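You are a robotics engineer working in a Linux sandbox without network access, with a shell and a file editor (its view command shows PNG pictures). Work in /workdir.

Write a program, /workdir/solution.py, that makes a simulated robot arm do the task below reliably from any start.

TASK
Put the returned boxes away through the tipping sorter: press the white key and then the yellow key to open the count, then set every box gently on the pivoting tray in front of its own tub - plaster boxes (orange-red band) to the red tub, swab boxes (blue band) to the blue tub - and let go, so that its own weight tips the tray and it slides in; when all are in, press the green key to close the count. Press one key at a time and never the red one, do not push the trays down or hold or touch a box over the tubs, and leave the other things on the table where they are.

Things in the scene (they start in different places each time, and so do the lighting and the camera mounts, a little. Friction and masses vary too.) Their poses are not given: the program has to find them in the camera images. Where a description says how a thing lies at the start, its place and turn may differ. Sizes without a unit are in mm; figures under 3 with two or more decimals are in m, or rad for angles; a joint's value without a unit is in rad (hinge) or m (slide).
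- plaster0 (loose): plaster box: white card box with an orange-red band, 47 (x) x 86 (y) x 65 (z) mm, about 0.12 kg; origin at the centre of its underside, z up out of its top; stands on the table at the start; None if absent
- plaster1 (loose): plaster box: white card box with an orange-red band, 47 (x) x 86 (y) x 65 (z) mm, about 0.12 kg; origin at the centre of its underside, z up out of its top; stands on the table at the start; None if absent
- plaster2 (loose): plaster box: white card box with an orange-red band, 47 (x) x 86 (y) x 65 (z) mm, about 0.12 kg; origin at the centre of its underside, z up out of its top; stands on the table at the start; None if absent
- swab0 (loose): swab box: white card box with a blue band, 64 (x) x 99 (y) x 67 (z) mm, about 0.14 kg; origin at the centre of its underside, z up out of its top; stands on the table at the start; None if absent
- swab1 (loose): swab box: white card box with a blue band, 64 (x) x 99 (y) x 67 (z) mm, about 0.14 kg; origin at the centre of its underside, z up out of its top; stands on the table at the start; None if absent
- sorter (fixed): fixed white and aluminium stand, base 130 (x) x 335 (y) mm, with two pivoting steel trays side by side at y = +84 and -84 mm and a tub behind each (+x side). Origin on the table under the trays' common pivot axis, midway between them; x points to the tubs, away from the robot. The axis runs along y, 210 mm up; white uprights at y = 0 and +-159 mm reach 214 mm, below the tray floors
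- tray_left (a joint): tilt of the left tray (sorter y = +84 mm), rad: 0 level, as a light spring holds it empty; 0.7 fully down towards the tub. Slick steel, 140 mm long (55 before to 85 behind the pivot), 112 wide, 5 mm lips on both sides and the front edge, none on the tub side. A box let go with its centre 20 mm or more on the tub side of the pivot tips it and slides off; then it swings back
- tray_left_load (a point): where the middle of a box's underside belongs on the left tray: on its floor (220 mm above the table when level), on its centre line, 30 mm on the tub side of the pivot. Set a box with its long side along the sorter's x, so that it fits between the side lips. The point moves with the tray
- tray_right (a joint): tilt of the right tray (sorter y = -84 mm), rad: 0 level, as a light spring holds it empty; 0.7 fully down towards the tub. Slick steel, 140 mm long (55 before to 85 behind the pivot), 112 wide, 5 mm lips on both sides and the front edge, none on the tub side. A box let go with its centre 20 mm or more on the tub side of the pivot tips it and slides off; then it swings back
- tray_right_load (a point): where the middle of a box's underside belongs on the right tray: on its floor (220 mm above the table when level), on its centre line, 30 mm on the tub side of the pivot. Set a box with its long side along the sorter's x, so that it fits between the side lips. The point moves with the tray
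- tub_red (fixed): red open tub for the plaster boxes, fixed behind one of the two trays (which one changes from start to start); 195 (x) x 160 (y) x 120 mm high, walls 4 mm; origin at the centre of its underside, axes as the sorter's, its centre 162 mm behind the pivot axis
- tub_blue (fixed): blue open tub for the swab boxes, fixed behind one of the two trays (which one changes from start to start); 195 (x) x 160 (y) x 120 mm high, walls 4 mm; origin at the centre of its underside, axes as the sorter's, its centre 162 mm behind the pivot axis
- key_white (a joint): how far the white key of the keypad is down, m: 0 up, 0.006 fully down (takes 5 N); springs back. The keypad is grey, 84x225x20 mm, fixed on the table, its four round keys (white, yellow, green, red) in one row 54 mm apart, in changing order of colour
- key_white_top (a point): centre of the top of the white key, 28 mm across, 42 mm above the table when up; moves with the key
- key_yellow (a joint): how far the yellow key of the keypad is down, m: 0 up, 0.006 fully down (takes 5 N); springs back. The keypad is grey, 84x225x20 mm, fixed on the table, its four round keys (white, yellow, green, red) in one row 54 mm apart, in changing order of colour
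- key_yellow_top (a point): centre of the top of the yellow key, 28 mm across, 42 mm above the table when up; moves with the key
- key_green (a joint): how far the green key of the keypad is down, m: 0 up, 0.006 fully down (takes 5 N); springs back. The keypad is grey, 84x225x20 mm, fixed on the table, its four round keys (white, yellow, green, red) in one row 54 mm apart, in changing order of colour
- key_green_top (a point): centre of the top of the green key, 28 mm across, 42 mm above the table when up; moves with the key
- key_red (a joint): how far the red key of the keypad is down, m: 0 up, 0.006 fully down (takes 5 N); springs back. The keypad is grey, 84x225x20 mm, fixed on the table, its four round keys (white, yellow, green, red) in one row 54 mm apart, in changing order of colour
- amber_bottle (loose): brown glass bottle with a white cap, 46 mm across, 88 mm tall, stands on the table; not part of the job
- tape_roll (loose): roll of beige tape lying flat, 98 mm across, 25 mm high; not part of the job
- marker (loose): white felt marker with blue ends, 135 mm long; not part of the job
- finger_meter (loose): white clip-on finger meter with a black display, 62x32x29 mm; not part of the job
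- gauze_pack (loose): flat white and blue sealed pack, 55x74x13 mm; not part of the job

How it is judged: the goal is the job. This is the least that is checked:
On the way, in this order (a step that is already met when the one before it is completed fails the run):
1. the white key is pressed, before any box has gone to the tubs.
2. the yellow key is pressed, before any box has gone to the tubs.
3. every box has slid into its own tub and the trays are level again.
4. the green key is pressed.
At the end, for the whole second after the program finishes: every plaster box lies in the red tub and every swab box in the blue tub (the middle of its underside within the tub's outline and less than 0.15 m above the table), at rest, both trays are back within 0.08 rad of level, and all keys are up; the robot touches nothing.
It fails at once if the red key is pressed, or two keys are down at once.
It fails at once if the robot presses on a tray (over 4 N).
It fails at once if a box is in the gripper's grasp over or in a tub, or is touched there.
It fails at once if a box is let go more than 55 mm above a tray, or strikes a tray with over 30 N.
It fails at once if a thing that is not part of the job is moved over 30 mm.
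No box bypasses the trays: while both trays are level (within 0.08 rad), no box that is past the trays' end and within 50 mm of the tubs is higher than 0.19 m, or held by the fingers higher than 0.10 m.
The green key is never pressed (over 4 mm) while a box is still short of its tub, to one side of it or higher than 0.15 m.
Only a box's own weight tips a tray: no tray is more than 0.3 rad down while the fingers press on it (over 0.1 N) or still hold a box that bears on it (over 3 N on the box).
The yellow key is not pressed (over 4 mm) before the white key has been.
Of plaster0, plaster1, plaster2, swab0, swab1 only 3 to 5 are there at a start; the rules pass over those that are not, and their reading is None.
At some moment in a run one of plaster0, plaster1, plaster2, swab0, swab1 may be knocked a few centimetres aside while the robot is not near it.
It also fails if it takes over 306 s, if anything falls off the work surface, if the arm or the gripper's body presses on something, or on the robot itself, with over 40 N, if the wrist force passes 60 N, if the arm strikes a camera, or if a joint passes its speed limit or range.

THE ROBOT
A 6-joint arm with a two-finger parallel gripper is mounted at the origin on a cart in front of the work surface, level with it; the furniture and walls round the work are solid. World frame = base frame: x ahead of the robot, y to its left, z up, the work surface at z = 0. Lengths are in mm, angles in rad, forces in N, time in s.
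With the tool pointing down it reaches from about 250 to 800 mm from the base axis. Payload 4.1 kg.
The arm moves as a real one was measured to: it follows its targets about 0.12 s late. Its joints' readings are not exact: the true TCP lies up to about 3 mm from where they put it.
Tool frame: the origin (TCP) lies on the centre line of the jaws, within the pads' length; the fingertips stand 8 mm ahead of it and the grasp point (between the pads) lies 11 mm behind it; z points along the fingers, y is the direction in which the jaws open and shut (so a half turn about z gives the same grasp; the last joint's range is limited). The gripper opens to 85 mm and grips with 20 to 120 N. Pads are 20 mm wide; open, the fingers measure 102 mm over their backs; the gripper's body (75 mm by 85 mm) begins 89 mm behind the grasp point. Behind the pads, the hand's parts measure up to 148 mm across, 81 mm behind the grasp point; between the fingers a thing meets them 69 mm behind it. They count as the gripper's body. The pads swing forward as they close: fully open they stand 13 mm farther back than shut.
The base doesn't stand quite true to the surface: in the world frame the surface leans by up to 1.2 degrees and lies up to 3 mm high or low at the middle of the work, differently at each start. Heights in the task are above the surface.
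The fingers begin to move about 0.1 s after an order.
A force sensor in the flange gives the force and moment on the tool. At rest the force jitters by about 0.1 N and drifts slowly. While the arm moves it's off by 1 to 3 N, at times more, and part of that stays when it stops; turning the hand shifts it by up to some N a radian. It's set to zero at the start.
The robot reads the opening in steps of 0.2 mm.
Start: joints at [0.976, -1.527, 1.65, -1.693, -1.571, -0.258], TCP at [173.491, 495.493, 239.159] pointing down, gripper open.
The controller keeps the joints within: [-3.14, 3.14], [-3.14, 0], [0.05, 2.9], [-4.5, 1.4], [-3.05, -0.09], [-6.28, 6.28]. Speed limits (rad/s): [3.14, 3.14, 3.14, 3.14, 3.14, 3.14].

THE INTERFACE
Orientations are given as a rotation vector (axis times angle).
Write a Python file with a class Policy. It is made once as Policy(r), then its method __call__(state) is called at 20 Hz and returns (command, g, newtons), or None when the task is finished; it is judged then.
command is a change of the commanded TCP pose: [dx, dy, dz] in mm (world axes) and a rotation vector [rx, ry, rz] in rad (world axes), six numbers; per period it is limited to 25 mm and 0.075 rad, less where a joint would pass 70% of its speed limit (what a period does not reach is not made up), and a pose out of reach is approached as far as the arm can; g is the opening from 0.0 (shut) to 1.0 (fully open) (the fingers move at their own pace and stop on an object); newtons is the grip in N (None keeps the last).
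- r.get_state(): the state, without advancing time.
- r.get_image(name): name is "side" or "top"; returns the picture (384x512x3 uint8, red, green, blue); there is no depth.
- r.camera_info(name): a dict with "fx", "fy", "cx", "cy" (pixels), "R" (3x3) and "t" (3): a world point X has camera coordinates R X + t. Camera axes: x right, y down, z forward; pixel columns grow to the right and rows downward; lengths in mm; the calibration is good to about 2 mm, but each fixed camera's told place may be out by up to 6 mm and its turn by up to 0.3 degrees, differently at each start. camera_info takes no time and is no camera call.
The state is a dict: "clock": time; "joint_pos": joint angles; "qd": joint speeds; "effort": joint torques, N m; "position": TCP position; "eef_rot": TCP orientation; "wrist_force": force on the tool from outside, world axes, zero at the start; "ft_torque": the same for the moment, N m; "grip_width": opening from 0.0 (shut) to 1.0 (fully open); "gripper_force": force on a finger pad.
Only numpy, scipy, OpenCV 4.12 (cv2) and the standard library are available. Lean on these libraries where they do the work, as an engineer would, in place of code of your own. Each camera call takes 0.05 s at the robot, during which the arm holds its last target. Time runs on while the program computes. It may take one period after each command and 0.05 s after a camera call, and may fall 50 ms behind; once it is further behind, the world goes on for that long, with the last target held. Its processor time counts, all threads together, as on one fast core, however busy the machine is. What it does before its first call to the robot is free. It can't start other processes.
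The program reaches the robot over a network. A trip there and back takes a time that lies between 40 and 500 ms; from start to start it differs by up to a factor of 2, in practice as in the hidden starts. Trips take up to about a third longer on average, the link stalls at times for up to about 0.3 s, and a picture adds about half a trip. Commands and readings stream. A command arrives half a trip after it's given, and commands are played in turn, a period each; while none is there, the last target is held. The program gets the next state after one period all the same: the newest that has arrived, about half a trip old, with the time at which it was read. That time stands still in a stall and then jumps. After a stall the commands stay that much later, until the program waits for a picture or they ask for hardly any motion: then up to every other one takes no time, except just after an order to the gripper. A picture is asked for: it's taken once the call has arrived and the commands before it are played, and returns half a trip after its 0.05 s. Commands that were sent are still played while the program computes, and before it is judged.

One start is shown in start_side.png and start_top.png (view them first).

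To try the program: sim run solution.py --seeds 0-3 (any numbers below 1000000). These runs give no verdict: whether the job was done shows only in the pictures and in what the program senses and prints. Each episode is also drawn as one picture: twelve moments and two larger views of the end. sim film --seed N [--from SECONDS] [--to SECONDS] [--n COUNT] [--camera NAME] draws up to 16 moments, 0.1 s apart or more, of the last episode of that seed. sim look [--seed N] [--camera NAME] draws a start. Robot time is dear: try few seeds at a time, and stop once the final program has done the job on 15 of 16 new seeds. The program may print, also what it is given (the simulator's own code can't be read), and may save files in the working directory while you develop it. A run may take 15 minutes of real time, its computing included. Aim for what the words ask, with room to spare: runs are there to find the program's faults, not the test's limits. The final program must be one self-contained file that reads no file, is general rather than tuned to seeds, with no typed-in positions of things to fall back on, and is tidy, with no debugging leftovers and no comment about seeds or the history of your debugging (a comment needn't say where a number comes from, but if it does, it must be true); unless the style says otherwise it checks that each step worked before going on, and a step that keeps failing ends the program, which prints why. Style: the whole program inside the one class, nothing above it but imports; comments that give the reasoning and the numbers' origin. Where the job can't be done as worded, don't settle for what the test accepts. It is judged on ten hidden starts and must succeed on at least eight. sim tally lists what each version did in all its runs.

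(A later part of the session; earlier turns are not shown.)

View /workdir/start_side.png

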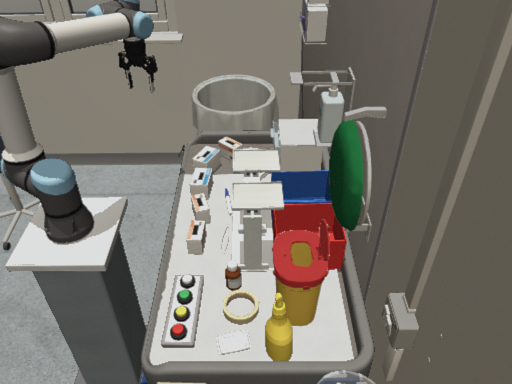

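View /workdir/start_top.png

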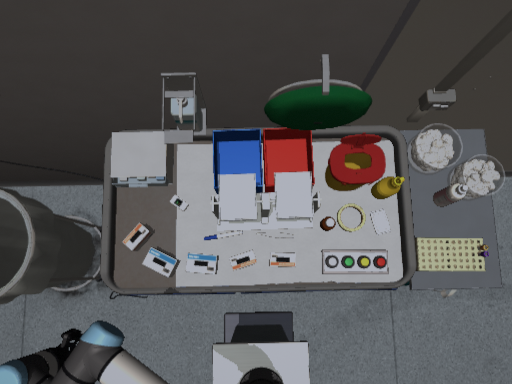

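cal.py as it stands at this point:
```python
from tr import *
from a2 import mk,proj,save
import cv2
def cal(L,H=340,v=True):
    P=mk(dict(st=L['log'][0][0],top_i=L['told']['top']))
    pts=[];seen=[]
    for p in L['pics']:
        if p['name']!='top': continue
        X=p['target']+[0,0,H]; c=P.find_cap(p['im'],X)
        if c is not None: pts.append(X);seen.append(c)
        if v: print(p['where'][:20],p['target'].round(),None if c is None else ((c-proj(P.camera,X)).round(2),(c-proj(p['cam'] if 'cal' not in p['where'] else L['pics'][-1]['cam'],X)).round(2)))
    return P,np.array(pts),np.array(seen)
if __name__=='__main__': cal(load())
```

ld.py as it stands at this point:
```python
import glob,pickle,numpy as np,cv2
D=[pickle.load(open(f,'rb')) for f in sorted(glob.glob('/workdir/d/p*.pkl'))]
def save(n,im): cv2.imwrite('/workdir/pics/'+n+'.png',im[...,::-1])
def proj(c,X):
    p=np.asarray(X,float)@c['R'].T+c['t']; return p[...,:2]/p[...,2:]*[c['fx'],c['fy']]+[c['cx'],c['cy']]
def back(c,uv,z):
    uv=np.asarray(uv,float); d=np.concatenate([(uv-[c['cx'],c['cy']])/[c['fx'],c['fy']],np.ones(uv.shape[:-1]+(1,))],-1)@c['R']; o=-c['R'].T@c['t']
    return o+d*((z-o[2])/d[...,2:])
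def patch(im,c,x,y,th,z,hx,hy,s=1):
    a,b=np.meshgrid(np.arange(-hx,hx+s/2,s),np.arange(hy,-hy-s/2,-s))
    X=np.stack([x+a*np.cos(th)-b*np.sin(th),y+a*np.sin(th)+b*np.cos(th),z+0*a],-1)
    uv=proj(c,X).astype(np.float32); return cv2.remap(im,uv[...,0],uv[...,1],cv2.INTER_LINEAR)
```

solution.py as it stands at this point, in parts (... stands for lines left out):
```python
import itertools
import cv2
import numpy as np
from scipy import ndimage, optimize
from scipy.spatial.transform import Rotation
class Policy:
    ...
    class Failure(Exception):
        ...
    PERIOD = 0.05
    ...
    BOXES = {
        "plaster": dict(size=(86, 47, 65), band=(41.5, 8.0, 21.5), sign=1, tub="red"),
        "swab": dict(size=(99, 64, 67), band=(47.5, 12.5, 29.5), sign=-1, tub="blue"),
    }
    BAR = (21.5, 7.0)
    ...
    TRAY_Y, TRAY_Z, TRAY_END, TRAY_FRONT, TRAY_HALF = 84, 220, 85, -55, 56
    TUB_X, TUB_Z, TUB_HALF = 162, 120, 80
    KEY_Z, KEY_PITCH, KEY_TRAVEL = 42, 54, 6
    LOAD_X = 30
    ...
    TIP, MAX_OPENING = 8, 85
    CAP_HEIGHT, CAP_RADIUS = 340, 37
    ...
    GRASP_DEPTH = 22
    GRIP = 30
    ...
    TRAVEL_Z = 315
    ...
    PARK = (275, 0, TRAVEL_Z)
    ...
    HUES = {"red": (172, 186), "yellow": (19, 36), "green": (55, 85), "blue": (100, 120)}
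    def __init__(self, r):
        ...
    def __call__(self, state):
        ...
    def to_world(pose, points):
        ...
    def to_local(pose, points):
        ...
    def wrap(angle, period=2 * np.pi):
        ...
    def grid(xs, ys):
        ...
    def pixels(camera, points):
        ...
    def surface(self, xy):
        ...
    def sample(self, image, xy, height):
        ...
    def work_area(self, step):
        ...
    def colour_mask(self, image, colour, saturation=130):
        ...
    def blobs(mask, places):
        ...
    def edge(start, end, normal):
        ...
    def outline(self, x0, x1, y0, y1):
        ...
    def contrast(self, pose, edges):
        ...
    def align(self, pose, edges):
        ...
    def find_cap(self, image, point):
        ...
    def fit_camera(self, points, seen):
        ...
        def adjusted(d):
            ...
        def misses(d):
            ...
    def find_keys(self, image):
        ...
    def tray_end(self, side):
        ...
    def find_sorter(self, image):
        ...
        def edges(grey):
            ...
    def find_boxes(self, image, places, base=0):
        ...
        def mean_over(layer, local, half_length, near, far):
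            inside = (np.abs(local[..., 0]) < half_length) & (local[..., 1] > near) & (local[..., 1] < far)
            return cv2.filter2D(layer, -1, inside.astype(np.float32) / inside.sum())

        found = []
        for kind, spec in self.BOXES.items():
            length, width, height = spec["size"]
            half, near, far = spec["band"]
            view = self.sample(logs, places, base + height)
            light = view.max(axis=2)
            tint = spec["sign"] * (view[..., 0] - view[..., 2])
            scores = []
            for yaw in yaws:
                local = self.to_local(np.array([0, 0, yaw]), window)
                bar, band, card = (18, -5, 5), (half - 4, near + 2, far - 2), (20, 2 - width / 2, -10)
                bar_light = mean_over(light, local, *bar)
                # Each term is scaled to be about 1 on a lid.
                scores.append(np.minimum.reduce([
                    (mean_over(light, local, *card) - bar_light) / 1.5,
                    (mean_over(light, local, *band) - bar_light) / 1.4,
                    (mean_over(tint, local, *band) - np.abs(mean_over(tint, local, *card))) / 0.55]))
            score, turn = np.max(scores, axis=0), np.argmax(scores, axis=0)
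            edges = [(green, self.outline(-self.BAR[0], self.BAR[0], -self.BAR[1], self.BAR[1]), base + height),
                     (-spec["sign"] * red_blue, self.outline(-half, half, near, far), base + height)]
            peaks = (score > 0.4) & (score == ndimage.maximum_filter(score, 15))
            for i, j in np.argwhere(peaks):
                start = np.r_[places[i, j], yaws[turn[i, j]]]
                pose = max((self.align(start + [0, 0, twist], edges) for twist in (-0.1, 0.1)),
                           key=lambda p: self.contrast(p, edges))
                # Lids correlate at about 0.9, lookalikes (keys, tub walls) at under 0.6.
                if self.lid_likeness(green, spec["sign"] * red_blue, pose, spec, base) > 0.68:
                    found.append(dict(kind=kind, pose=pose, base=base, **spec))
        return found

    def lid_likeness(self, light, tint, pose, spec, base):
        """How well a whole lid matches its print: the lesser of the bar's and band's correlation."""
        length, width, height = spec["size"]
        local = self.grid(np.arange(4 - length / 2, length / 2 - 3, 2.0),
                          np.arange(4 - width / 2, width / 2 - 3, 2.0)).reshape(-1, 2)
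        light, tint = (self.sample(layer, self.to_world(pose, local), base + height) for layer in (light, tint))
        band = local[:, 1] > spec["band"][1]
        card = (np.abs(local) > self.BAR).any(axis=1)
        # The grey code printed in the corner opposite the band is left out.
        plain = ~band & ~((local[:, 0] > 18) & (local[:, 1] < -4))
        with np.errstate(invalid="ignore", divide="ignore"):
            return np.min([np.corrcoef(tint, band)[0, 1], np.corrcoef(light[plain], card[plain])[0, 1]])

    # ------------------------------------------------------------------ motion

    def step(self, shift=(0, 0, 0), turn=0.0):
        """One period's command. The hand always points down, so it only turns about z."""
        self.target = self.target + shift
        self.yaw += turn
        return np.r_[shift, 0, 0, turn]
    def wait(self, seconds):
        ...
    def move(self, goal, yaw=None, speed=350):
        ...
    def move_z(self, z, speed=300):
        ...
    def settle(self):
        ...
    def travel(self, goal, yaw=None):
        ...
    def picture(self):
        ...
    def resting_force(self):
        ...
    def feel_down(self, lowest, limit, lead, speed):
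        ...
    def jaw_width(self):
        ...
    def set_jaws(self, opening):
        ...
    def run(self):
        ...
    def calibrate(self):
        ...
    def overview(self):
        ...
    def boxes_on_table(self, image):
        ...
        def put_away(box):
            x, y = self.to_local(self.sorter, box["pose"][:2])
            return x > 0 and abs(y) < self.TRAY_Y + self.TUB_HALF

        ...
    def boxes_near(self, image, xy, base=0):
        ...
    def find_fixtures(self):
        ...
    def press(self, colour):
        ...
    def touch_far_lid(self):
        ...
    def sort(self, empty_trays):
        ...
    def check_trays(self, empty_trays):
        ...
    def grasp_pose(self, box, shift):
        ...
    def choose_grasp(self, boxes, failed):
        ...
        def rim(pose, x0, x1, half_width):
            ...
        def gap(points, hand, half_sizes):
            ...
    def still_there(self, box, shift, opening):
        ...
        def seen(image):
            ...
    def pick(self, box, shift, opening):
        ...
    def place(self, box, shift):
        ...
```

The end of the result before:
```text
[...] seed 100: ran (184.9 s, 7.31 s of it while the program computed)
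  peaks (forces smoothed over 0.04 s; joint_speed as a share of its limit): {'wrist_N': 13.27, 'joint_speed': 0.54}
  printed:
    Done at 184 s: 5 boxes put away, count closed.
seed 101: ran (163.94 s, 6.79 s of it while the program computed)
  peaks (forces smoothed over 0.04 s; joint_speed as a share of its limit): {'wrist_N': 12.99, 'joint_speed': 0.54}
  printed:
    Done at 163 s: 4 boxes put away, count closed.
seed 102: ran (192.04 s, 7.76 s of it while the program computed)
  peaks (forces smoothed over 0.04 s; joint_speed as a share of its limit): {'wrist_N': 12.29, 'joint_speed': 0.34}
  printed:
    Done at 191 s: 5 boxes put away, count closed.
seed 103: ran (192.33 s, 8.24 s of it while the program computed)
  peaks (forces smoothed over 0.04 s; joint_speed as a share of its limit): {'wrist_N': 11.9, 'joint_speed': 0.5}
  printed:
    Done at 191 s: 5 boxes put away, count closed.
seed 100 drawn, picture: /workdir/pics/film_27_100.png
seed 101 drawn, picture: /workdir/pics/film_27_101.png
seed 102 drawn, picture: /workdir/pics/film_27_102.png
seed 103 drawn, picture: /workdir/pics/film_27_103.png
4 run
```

```bash
cd /workdir; cat > mg2.py <<'E'
from cal import *
from ld import D,patch
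import solution
R=[];cur={}
orig=solution.Policy.lid_likeness
def spy(s,light,tint,pose,spec,base):
    v=orig(s,light,tint,pose,spec,base); loc=s.to_local(s.sorter,pose[:2])
    if .5<v<.86: R.append((round(float(v),2),spec['tub'],loc.round(),patch(cur['im'],s.camera,*pose,66,70,70,.7)))
    return v
solution.Policy.lid_likeness=spy
for d in D:
    P=mk(d);P.sorter=P.find_sorter(d['top'])[0];cur['im']=d['top'];P.boxes_on_table(d['top'])
for i in range(-5,0):
    L=load(i);P=mk(dict(st=L['log'][0][0],top_i=L['pics'][-1]['cam']));P.sorter=L['sorter'];P.touches=L['pics'][-1]['touches']
    for p in L['pics']:
        if p['where'].startswith(('sort/','touch')): cur['im']=p['im'];P.boxes_on_table(p['im'])
R.sort(key=lambda r:-r[0]);S=[]
for r in R:
    if not any(np.abs(r[2]-q[2]).max()<3 and abs(r[0]-q[0])<.03 for q in S): S.append(r)
ims=[]
for r in S[:32]: print(r[:3]); im=r[3].copy(); cv2.putText(im,f'{r[0]} {r[1]}',(5,20),0,.6,(255,0,255),2); ims.append(im)
while len(ims)%8: ims.append(ims[0]*0)
save('x',np.vstack([np.hstack(ims[k:k+8]) for k in range(0,len(ims),8)]))
E
python3 mg2.py
```

View /workdir/pics/x.png

```text
(0.85, 'red', array([149.,  97.]))
(0.81, 'red', array([145., -88.]))
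(0.81, 'blue', array([142.,  97.]))
(0.8, 'red', array([ 146., -143.]))
(0.79, 'red', array([ 147., -106.]))
(0.76, 'blue', array([134., 107.]))
(0.71, 'blue', array([-191.,   51.]))
(0.7, 'red', array([145., -88.]))
(0.68, 'red', array([145., -91.]))
(0.67, 'red', array([ 140., -133.]))
(0.63, 'red', array([ 141., -130.]))
(0.62, 'blue', array([-317.,  166.]))
(0.62, 'blue', array([-216.,  444.]))
(0.61, 'red', array([ 153., -246.]))
(0.61, 'blue', array([-244.,  435.]))
(0.61, 'blue', array([-193.,  152.]))
(0.6, 'blue', array([-310., -158.]))
(0.58, 'red', array([164., 165.]))
(0.58, 'red', array([ 145., -252.]))
(0.58, 'red', array([ 166., -162.]))
(0.57, 'red', array([ 102., -246.]))
(0.57, 'red', array([ 119., -258.]))
(0.57, 'blue', array([-275.,  143.]))
(0.57, 'blue', array([143., 161.]))
(0.57, 'blue', array([-154.,  164.]))
(0.56, 'red', array([ 161., -162.]))
(0.56, 'red', array([ 117., -285.]))
(0.54, 'red', array([ 156., -163.]))
(0.53, 'red', array([-150.,  273.]))
(0.53, 'blue', array([-189.,  161.]))
(0.53, 'blue', array([-138.,  162.]))
(0.52, 'blue', array([71., 18.]))
```

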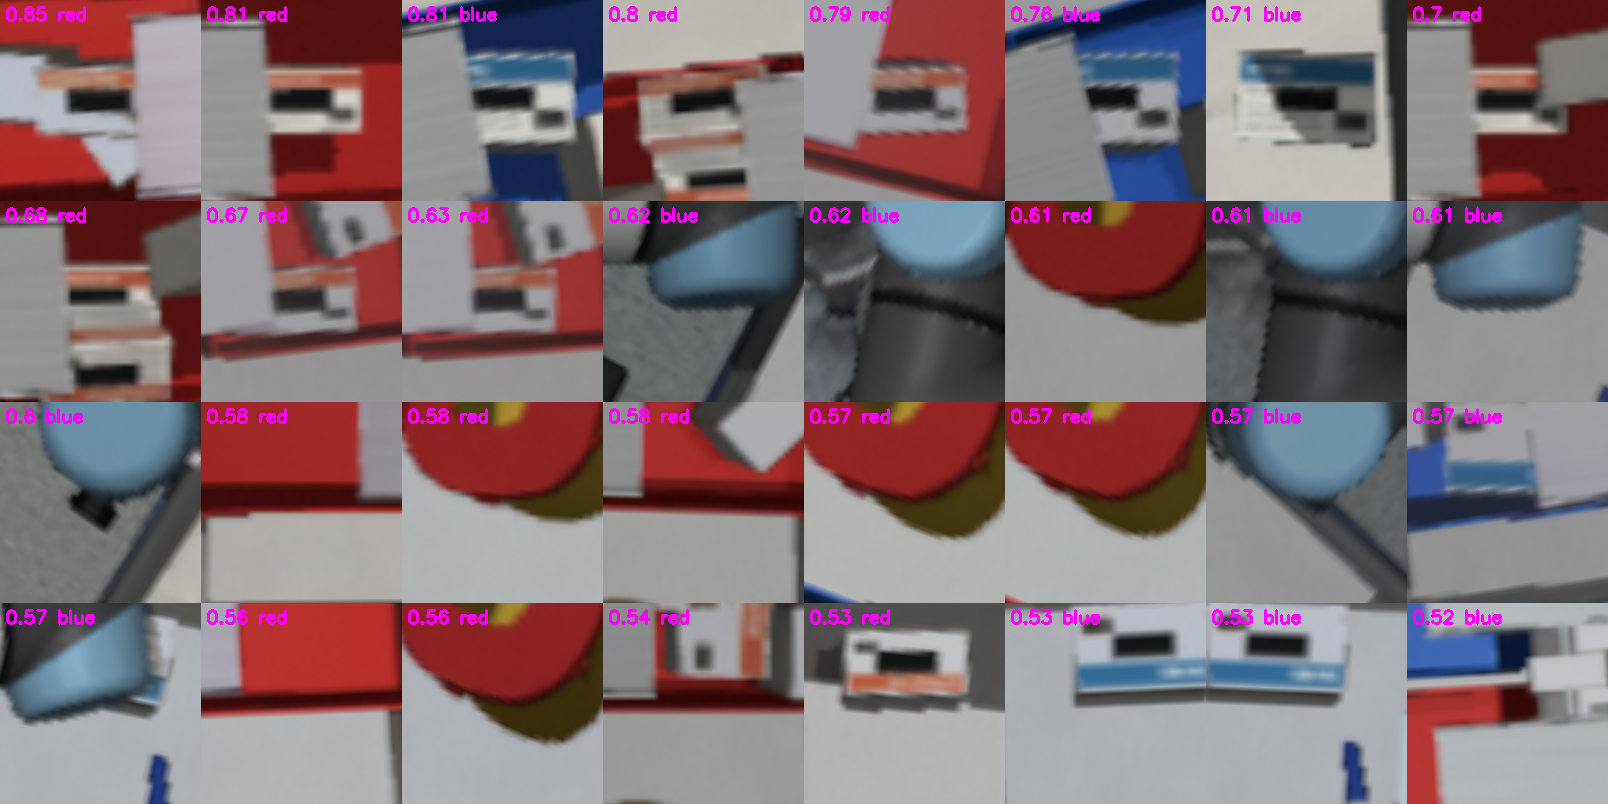

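```bash
cd /workdir; python3 - <<'E'
s=open('solution.py').read()
def rp(a,b):
    global s
    assert s.count(a)==1,a
    s=s.replace(a,b)
a=s.index('    def lid_likeness('); b=s.index('    # ------------------------------------------------------------------ motion')
s=s[:a]+'''    def lid_likeness(self, logs, pose, spec, base):
        """How well a whole lid matches its print, as the least of three correlations.

        The band must be tinted, and the bar dark against the card beside it and at both its ends.
        """
        length, width, height = spec["size"]
        local = self.grid(np.arange(4 - length / 2, length / 2 - 3, 2.0),
                          np.arange(4 - width / 2, width / 2 - 3, 2.0))
        red, green, blue = self.sample(logs, self.to_world(pose, local), base + height).reshape(-1, 3).T
        along, across = local.reshape(-1, 2).T
        band = across > spec["band"][1]
        card = (np.abs(along) > self.BAR[0]) | (np.abs(across) > self.BAR[1])
        beside, ends = (np.abs(along) < 18) & (across < 4), np.abs(across) < 4
        with np.errstate(invalid="ignore", divide="ignore"):
            return np.min([np.corrcoef(a, b)[0, 1] for a, b in (
                (spec["sign"] * (red - blue), band), (green[beside], card[beside]), (green[ends], card[ends]))])

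'''+s[b:]
rp('self.lid_likeness(green, spec["sign"] * red_blue, pose, spec, base)','self.lid_likeness(logs, pose, spec, base)')
rp("abs(y) < self.TRAY_Y + self.TUB_HALF\n","abs(y) < self.TRAY_Y + self.TUB_HALF + 15\n")
open('solution.py','w').write(s)
E
sed -i 's/def spy(s,light,tint,pose,spec,base)/def spy(s,light,pose,spec,base)/; s/orig(s,light,tint,pose/orig(s,light,pose/; s/if .5<v<.86:/if .35<v<.89 and not(loc[0]>0 and abs(loc[1])<179):/' mg2.py; python3 mg2.py >/dev/null
```

View /workdir/pics/x.png

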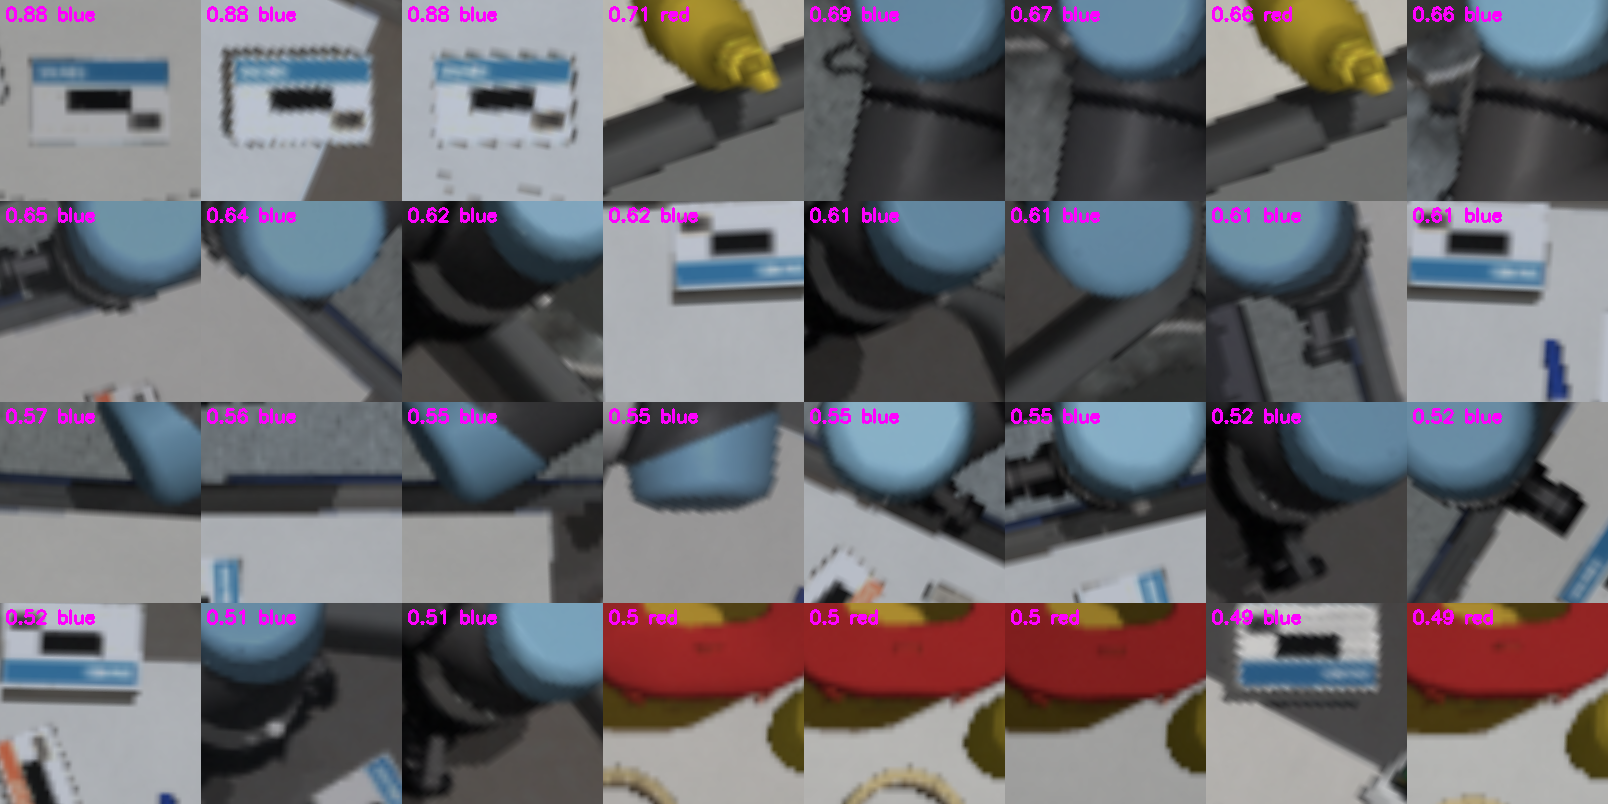

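```bash
cd /workdir; python3 - <<'E'
s=open('solution.py').read()
a='''                # Lids correlate at about 0.9, lookalikes (keys, tub walls) at under 0.6.
                if self.lid_likeness(logs, pose, spec, base) > 0.68:
'''
assert a in s
s=s.replace(a,'''                new = all(np.linalg.norm(box["pose"][:2] - pose[:2]) > 30 for box in found)
                # In sample pictures lids scored 0.88 or more, anything else 0.71 or less.
                if new and self.lid_likeness(logs, pose, spec, base) > 0.78:
''')
open('solution.py','w').write(s)
E
cat > ends.py <<'E'
import sys,glob,cv2,numpy as np,os
ims=[]
for s in sys.argv[1:]:
    f=max(glob.glob(f'/workdir/pics/film_*_{s}.png'),key=os.path.getmtime);im=cv2.imread(f)[675:]
    a=cv2.resize(im[115:335,115:495],(480,278),interpolation=2);b=cv2.resize(im[150:330,835:1035],(480,432),interpolation=2)
    o=np.vstack([a,b]);cv2.putText(o,s,(5,25),0,.9,(255,0,255),2);ims.append(o)
while len(ims)%4: ims.append(ims[0]*0)
cv2.imwrite('/workdir/pics/x.png',np.vstack([np.hstack(ims[k:k+4]) for k in range(0,len(ims),4)]))
E
sim run solution.py --seeds 200-203 | grep -v -e drawn -e printed; python3 ends.py 100 101 102 103 200 201 202 203
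```

View /workdir/pics/x.png

```text
seed 200: ran (164.59 s, 7.07 s of it while the program computed)
  peaks (forces smoothed over 0.04 s; joint_speed as a share of its limit): {'wrist_N': 11.61, 'joint_speed': 0.53}
    Done at 163 s: 4 boxes put away, count closed.
seed 201: ran (196.37 s, 7.35 s of it while the program computed)
  peaks (forces smoothed over 0.04 s; joint_speed as a share of its limit): {'wrist_N': 12.36, 'joint_speed': 0.46}
    Done at 195 s: 5 boxes put away, count closed.
seed 202: ran (137.97 s, 6.46 s of it while the program computed)
  peaks (forces smoothed over 0.04 s; joint_speed as a share of its limit): {'wrist_N': 14.12, 'joint_speed': 0.5}
    Done at 137 s: 3 boxes put away, count closed.
seed 203: ran (164.67 s, 7.15 s of it while the program computed)
  peaks (forces smoothed over 0.04 s; joint_speed as a share of its limit): {'wrist_N': 11.37, 'joint_speed': 0.48}
    Done at 163 s: 4 boxes put away, count closed.
4 run
```

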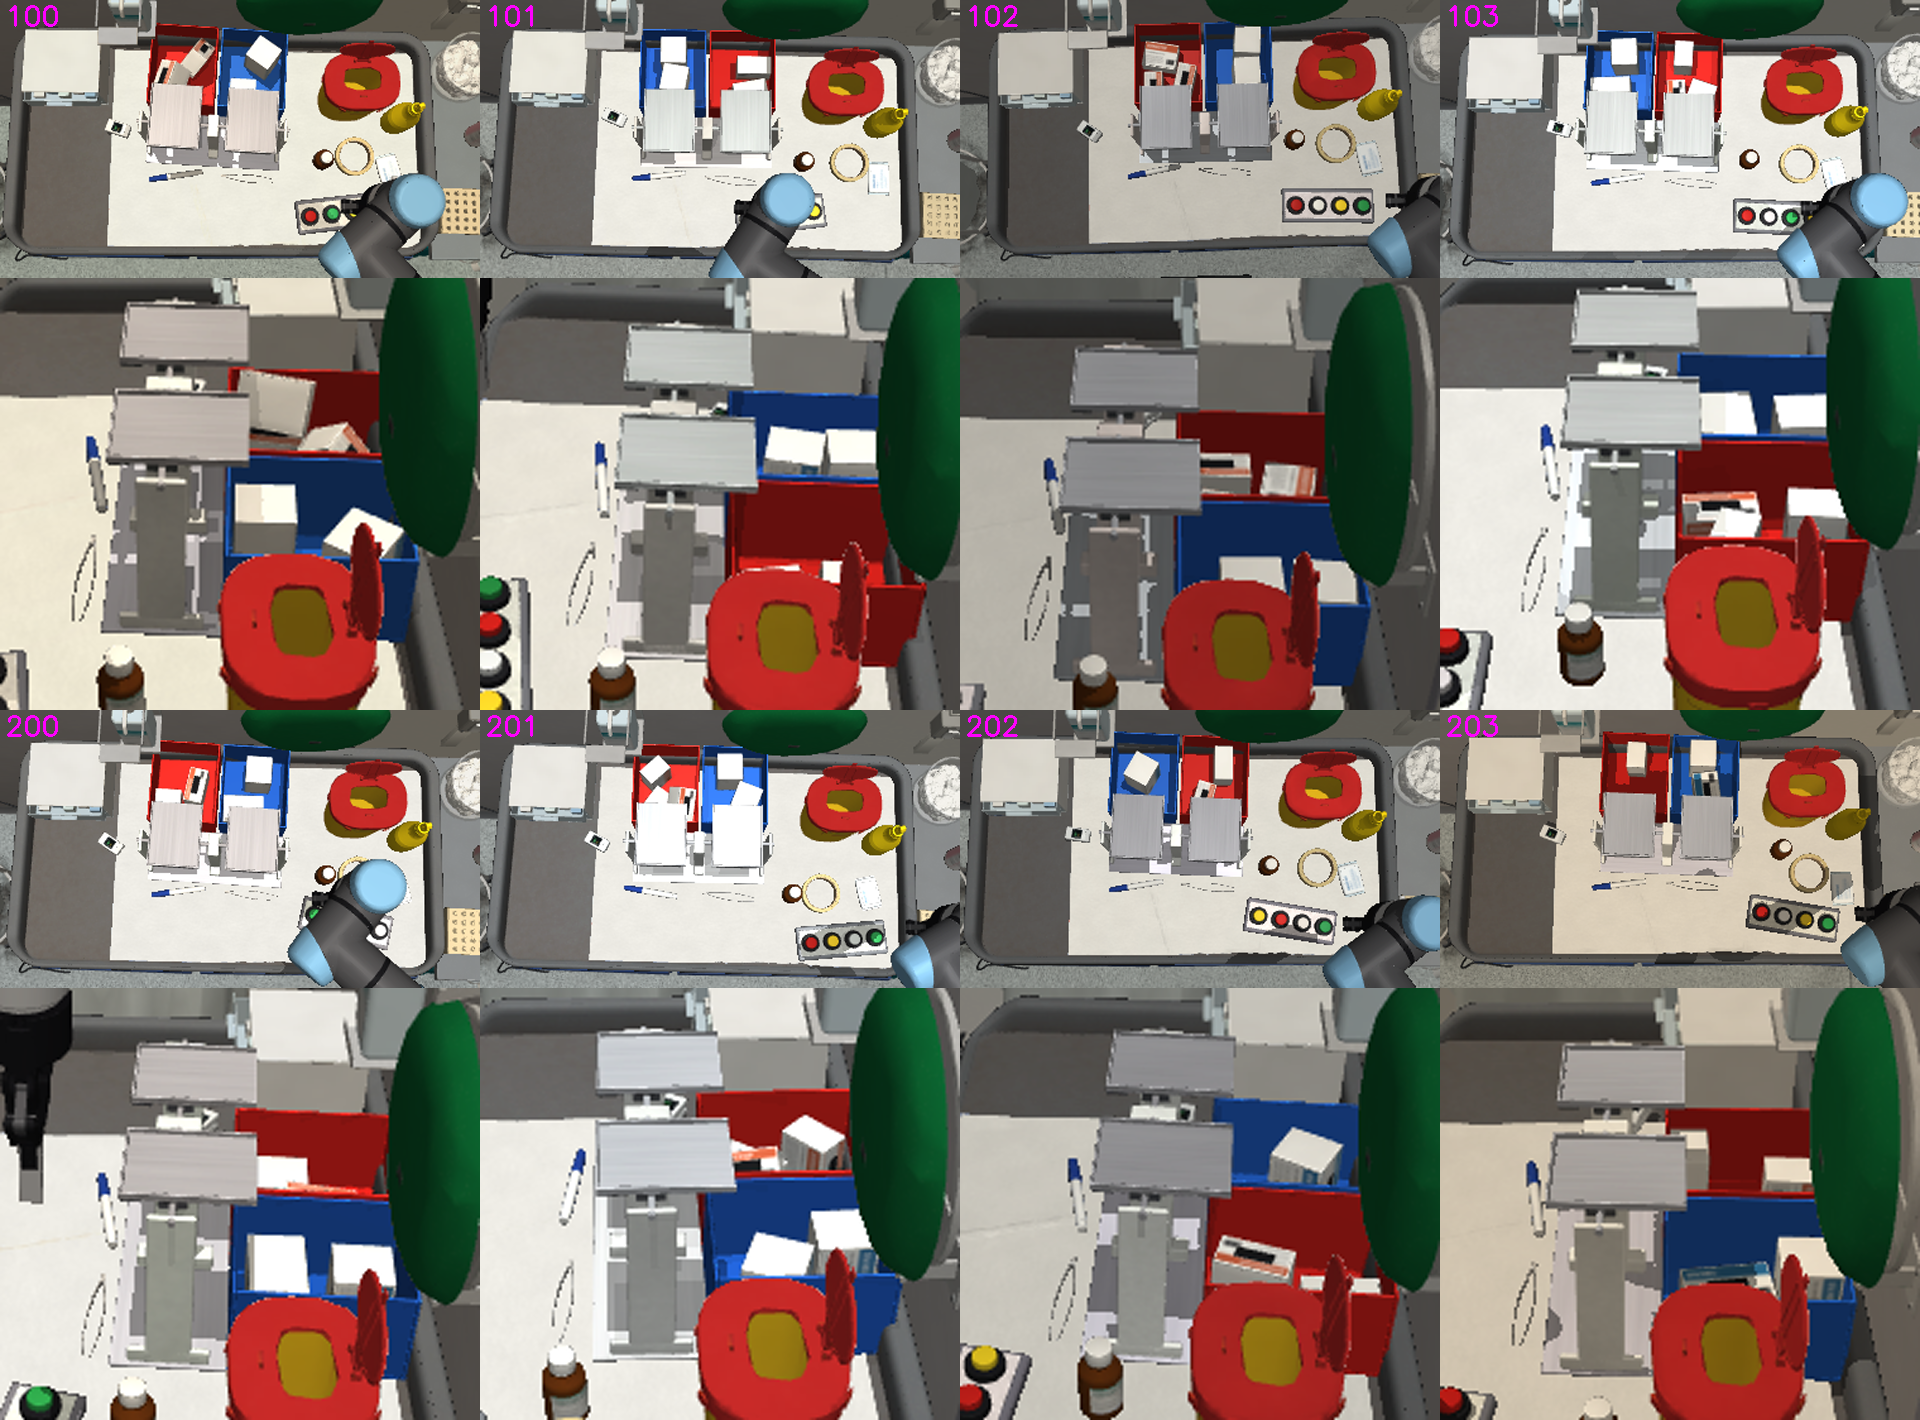

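```bash
cd /workdir; cat solution.py | sed -n '1,75p;245,480p'; awk 'length>115' solution.py
```

```text
import itertools

import cv2
import numpy as np
from scipy import ndimage, optimize
from scipy.spatial.transform import Rotation


class Policy:
    """Opens the count, sends every box through the tipping sorter, closes the count.

    Everything is located in the top camera, after that camera has been calibrated against
    the arm's own wrist; heights come from touch. The job is a generator that yields one
    command per period. Units: mm, rad, N, s. A pose on the table is (x, y, yaw).
    """

    class Failure(Exception):
        """A step that could not be made to work."""

    PERIOD = 0.05

    # Sizes are (length, width, height) from the task. A box's yaw is that of its long side.
    # The printed band (half length, near and far edge from the centre line) and the black bar
    # in the middle of the lid (half sizes) were measured on averaged top pictures.
    # "sign" is the sign of red minus blue on the band.
    BOXES = {
        "plaster": dict(size=(86, 47, 65), band=(41.5, 8.0, 21.5), sign=1, tub="red"),
        "swab": dict(size=(99, 64, 67), band=(47.5, 12.5, 29.5), sign=-1, tub="blue"),
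    }
    BAR = (21.5, 7.0)

    # Sorter and keypad, from the task.
    TRAY_Y, TRAY_Z, TRAY_END, TRAY_FRONT, TRAY_HALF = 84, 220, 85, -55, 56
    TUB_X, TUB_Z, TUB_HALF = 162, 120, 80
    KEY_Z, KEY_PITCH, KEY_TRAVEL = 42, 54, 6
    LOAD_X = 30

    # The hand, from the task. The wrist cap's height above the TCP and its radius were
    # estimated from top pictures of the arm in known poses.
    TIP, MAX_OPENING = 8, 85
    CAP_HEIGHT, CAP_RADIUS = 340, 37
    # TCP below a box's lid: enough pad on the card, fingertips above the low clutter.
    GRASP_DEPTH = 22
    GRIP = 30
    # TCP height for travel: a held box hangs 45 mm below it and clears the tray lips by 45 mm.
    TRAVEL_Z = 315
    # Folded back near the base, the arm hides nothing on the table from the top camera.
    PARK = (275, 0, TRAVEL_Z)

    # OpenCV hue ranges (0 to 180; red wraps round).
    HUES = {"red": (172, 186), "yellow": (19, 36), "green": (55, 85), "blue": (100, 120)}

    def __init__(self, r):
        self.r = r
        self.state = r.get_state()
        self.camera = r.camera_info("top")
        self.target = np.array(self.state["position"], float)
        x_axis = Rotation.from_rotvec(self.state["eef_rot"]).apply([1, 0, 0])
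        self.yaw = np.arctan2(x_axis[1], x_axis[0])
        self.opening = self.MAX_OPENING
        self.touches = []
        self.sorter = self.keys = self.tub_side = None
        self.tray_offset = None
        self.job = self.run()

    def __call__(self, state):
        self.state = state
        try:
            return next(self.job), self.opening / self.MAX_OPENING, self.GRIP
        except StopIteration:
            return None
        except self.Failure as why:
            print(f"Stopped at {state['clock']:.0f} s: {why}")
            return None

                best, keys = top - collar, dict(zip(colours + ("white",), tops))
        return keys

    def tray_end(self, side):
        """Edge pairs (on the tray, over the tub) along the open end of a tray; left is side 1."""
        y = side * self.TRAY_Y
        return self.edge((self.TRAY_END, y - 50), (self.TRAY_END, y + 50), (-1, 0))

    def find_sorter(self, image):
        """The sorter's pose and the side of each tub, or None.

        The pair of tubs gives a first guess. It is refined on the edges where steel or table
        meets a tub, in the darkest colour channel, which is low on both tubs in any light.
        """
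        places = self.work_area(3.0)
        view = self.sample(image, places, self.TUB_Z)
        reds, blues = ([centre for area, centre in self.blobs(self.colour_mask(view, c), places)
                        if area > 10000] for c in ("red", "blue"))
        pairs = [(red, blue) for red in reds for blue in blues
                 if abs(np.linalg.norm(red - blue) - 2 * self.TRAY_Y) < 25]
        if len(pairs) != 1:
            return None
        red, blue = pairs[0]
        red_side = 1 if red[1] > blue[1] else -1
        left = (red - blue) * red_side
        guess = np.r_[(red + blue) / 2, np.arctan2(-left[0], left[1])]
        # The trays hide the tubs' near ends, which puts the visible middle some 15 mm farther.
        guess[:2] = self.to_world(guess, (-self.TUB_X - 15, 0))

        pale = image.min(axis=2).astype(np.float32)
        rim = self.TRAY_Y + self.TUB_HALF
        inner, outer = self.TRAY_Y - self.TRAY_HALF, self.TRAY_Y + self.TRAY_HALF
        trays, tubs = [], []
        for side in (1, -1):
            trays += [self.tray_end(side),
                      self.edge((55, side * inner), (82, side * inner), (0, side)),
                      self.edge((55, side * outer), (82, side * outer), (0, -side))]
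            tubs.append(self.edge((90, side * rim), (200, side * rim), (0, side)))

        def edges(grey):
            return [(grey, np.concatenate(trays, axis=1), self.TRAY_Z),
                    (grey, np.concatenate(tubs, axis=1), self.TUB_Z)]

        coarse = edges(cv2.GaussianBlur(pale, (0, 0), 1.5))
        starts = guess + list(itertools.product(range(-30, 31, 6), (-8, 0, 8), (-0.06, 0, 0.06)))
        pose = max(starts, key=lambda start: self.contrast(start, coarse))
        pose = self.align(self.align(pose, coarse), edges(pale))
        return pose, {"red": red_side, "blue": -red_side}

    def find_boxes(self, image, places, base=0):
        """The boxes standing `base` above the table within a 3 mm grid of places.

        A lid is a black bar with a coloured band on one side and white card on the other. Both
        are judged as ratios (log brightness, log red over blue), which shadows do not change.
        """
        logs = np.log(image.astype(np.float32) + 8)
        red_blue = image[..., 0].astype(np.float32) - image[..., 2]
        green = image[..., 1].astype(np.float32)
        window = self.grid(np.arange(-60, 61, 3.0), np.arange(-60, 61, 3.0))
        yaws = np.radians(np.arange(0, 360, 10))

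        def mean_over(layer, local, half_length, near, far):
            inside = (np.abs(local[..., 0]) < half_length) & (local[..., 1] > near) & (local[..., 1] < far)
            return cv2.filter2D(layer, -1, inside.astype(np.float32) / inside.sum())

        found = []
        for kind, spec in self.BOXES.items():
            length, width, height = spec["size"]
            half, near, far = spec["band"]
            view = self.sample(logs, places, base + height)
            light = view.max(axis=2)
            tint = spec["sign"] * (view[..., 0] - view[..., 2])
            scores = []
            for yaw in yaws:
                local = self.to_local(np.array([0, 0, yaw]), window)
                bar, band, card = (18, -5, 5), (half - 4, near + 2, far - 2), (20, 2 - width / 2, -10)
                bar_light = mean_over(light, local, *bar)
                # Each term is scaled to be about 1 on a lid.
                scores.append(np.minimum.reduce([
                    (mean_over(light, local, *card) - bar_light) / 1.5,
                    (mean_over(light, local, *band) - bar_light) / 1.4,
                    (mean_over(tint, local, *band) - np.abs(mean_over(tint, local, *card))) / 0.55]))
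            score, turn = np.max(scores, axis=0), np.argmax(scores, axis=0)
            edges = [(green, self.outline(-self.BAR[0], self.BAR[0], -self.BAR[1], self.BAR[1]), base + height),
                     (-spec["sign"] * red_blue, self.outline(-half, half, near, far), base + height)]
            peaks = (score > 0.4) & (score == ndimage.maximum_filter(score, 15))
            for i, j in np.argwhere(peaks):
                start = np.r_[places[i, j], yaws[turn[i, j]]]
                pose = max((self.align(start + [0, 0, twist], edges) for twist in (-0.1, 0.1)),
                           key=lambda p: self.contrast(p, edges))
                new = all(np.linalg.norm(box["pose"][:2] - pose[:2]) > 30 for box in found)
                # In sample pictures lids scored 0.88 or more, anything else 0.71 or less.
                if new and self.lid_likeness(logs, pose, spec, base) > 0.78:
                    found.append(dict(kind=kind, pose=pose, base=base, **spec))
        return found

    def lid_likeness(self, logs, pose, spec, base):
        """How well a whole lid matches its print, as the least of three correlations.

        The band must be tinted, and the bar dark against the card beside it and at both its ends.
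        """
        length, width, height = spec["size"]
        local = self.grid(np.arange(4 - length / 2, length / 2 - 3, 2.0),
                          np.arange(4 - width / 2, width / 2 - 3, 2.0))
        red, green, blue = self.sample(logs, self.to_world(pose, local), base + height).reshape(-1, 3).T
        along, across = local.reshape(-1, 2).T
        band = across > spec["band"][1]
        card = (np.abs(along) > self.BAR[0]) | (np.abs(across) > self.BAR[1])
        beside, ends = (np.abs(along) < 18) & (across < 4), np.abs(across) < 4
        with np.errstate(invalid="ignore", divide="ignore"):
            return np.min([np.corrcoef(a, b)[0, 1] for a, b in (
                (spec["sign"] * (red - blue), band), (green[beside], card[beside]), (green[ends], card[ends]))])

    # ------------------------------------------------------------------ motion

    def step(self, shift=(0, 0, 0), turn=0.0):
        """One period's command. The hand always points down, so it only turns about z."""
        self.target = self.target + shift
        self.yaw += turn
        return np.r_[shift, 0, 0, turn]

    def wait(self, seconds):
        for _ in range(round(seconds / self.PERIOD)):
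            yield self.step()

    def move(self, goal, yaw=None, speed=350):
        """A straight line with a sine speed profile, well inside the limits per period.

        The controller drops whatever needs over 2.2 rad/s of a joint. The last joint has to make
        up for the base's swing as well as turn the hand, so their sum is kept to 1.8 rad/s.
        """
        shift = np.asarray(goal, float) - self.target
        turn = 0.0 if yaw is None else yaw - self.yaw
        swing = np.linalg.norm(shift[:2]) / self.PARK[0]
        seconds = max(np.linalg.norm(shift) / speed, abs(turn) / 1.2, (abs(turn) + swing) / 1.8, 0.25) * np.pi / 2
        phases = np.linspace(0, np.pi, int(seconds / self.PERIOD) + 2)
        for share in np.diff(-np.cos(phases) / 2):
            yield self.step(shift * share, turn * share)

    def move_z(self, z, speed=300):
        yield from self.move((*self.target[:2], z), speed=speed)

    def settle(self):
        """Waits until the readings, however late they come, show the arm at rest on its target."""
        for _ in range(80):
            arrived = np.linalg.norm(self.state["position"] - self.target) < 0.8
            if arrived and np.abs(self.state["qd"]).max() < 0.015:
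                return
            yield self.step()
        raise self.Failure(f"the arm did not come to rest at {self.target.round()}")

    def travel(self, goal, yaw=None):
        """Up, across above the sorter, and down."""
        if self.target[2] < self.TRAVEL_Z - 1:
            yield from self.move_z(self.TRAVEL_Z)
        yield from self.move((*goal[:2], self.TRAVEL_Z), yaw)
        if goal[2] < self.TRAVEL_Z - 1:
            yield from self.move_z(goal[2])

    def picture(self):
        yield from self.settle()
        return self.r.get_image("top")

    def resting_force(self):
        """The upward force at rest. It shifts with every move, so each touch takes a new zero."""
        yield from self.settle()
        readings = []
        for _ in range(5):
            yield self.step()
            readings.append(self.state["wrist_force"][2])
        return np.mean(readings)

    def feel_down(self, lowest, limit, lead, speed):
        """Lowers the hand until the upward force passes limit (True) or it is at lowest (False).

        The target is never more than `lead` below the last position read, so however slow the
        link is, the hand goes at most that much farther once the force has appeared. Against
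        something hard that adds a measured 10 to 17 N per mm.
        """
        deadline = self.state["clock"] + 40
        while self.state["wrist_force"][2] < limit:
            z = self.state["position"][2]
            if z < lowest + 0.4:
                return False
            if self.state["clock"] > deadline:
                raise self.Failure("the hand does not follow its target down")
            room = self.target[2] - max(z - lead, lowest)
            yield self.step((0, 0, -np.clip(room, 0, speed * self.PERIOD)))
        return True

    def jaw_width(self):
        return self.state["grip_width"] * self.MAX_OPENING

    def set_jaws(self, opening):
        """Moves the fingers and returns the width at which they stop."""
        self.opening = opening
        start = still_since = self.state["clock"]
        width = self.jaw_width()
        while abs(self.jaw_width() - opening) > 1:
            yield self.step()
            now = self.state["clock"]
            if abs(self.jaw_width() - width) > 0.5:
                width, still_since = self.jaw_width(), now
            # A slow link with a stall can take 1 s to get the fingers moving at all.
            if now > start + 1.2 and now > still_since + 0.3:
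                break
        return self.jaw_width()

    # ------------------------------------------------------------------ the job

    def run(self):
        yield from self.calibrate()
        yield from self.find_fixtures()
        yield from self.press("white")
        yield from self.press("yellow")
        yield from self.touch_far_lid()
        # Now that the table's height is known, the same sight lines give truer places.
        empty_trays = yield from self.find_fixtures()
        count = yield from self.sort(empty_trays)
        yield from self.press("green")
        yield from self.move_z(self.TRAVEL_Z)
        yield from self.settle()
        print(f"Done at {self.state['clock']:.0f} s: {count} boxes put away, count closed.")

    def calibrate(self):
        """Shows the wrist cap to the top camera at places spread over the work.

        As told, the camera may be 14 mm out on the table (6 mm plus 0.3 degrees at 1.45 m),
        more than the 10 mm left on each side of a swab box by the open jaws. Two heights help
        to tell a shifted camera from a turned one; the low row passes over boxes and keys only.
        """
        low, high = 140, self.TRAVEL_Z
        points, seen = [], []
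        for goal in ((360, 330, high), (360, 330, low), (360, 210, low), (360, -210, low), (360, -330, low),
                     (360, -330, high), (540, -200, high), (540, 200, high)):
            yield from self.move(goal, 0.0)
```

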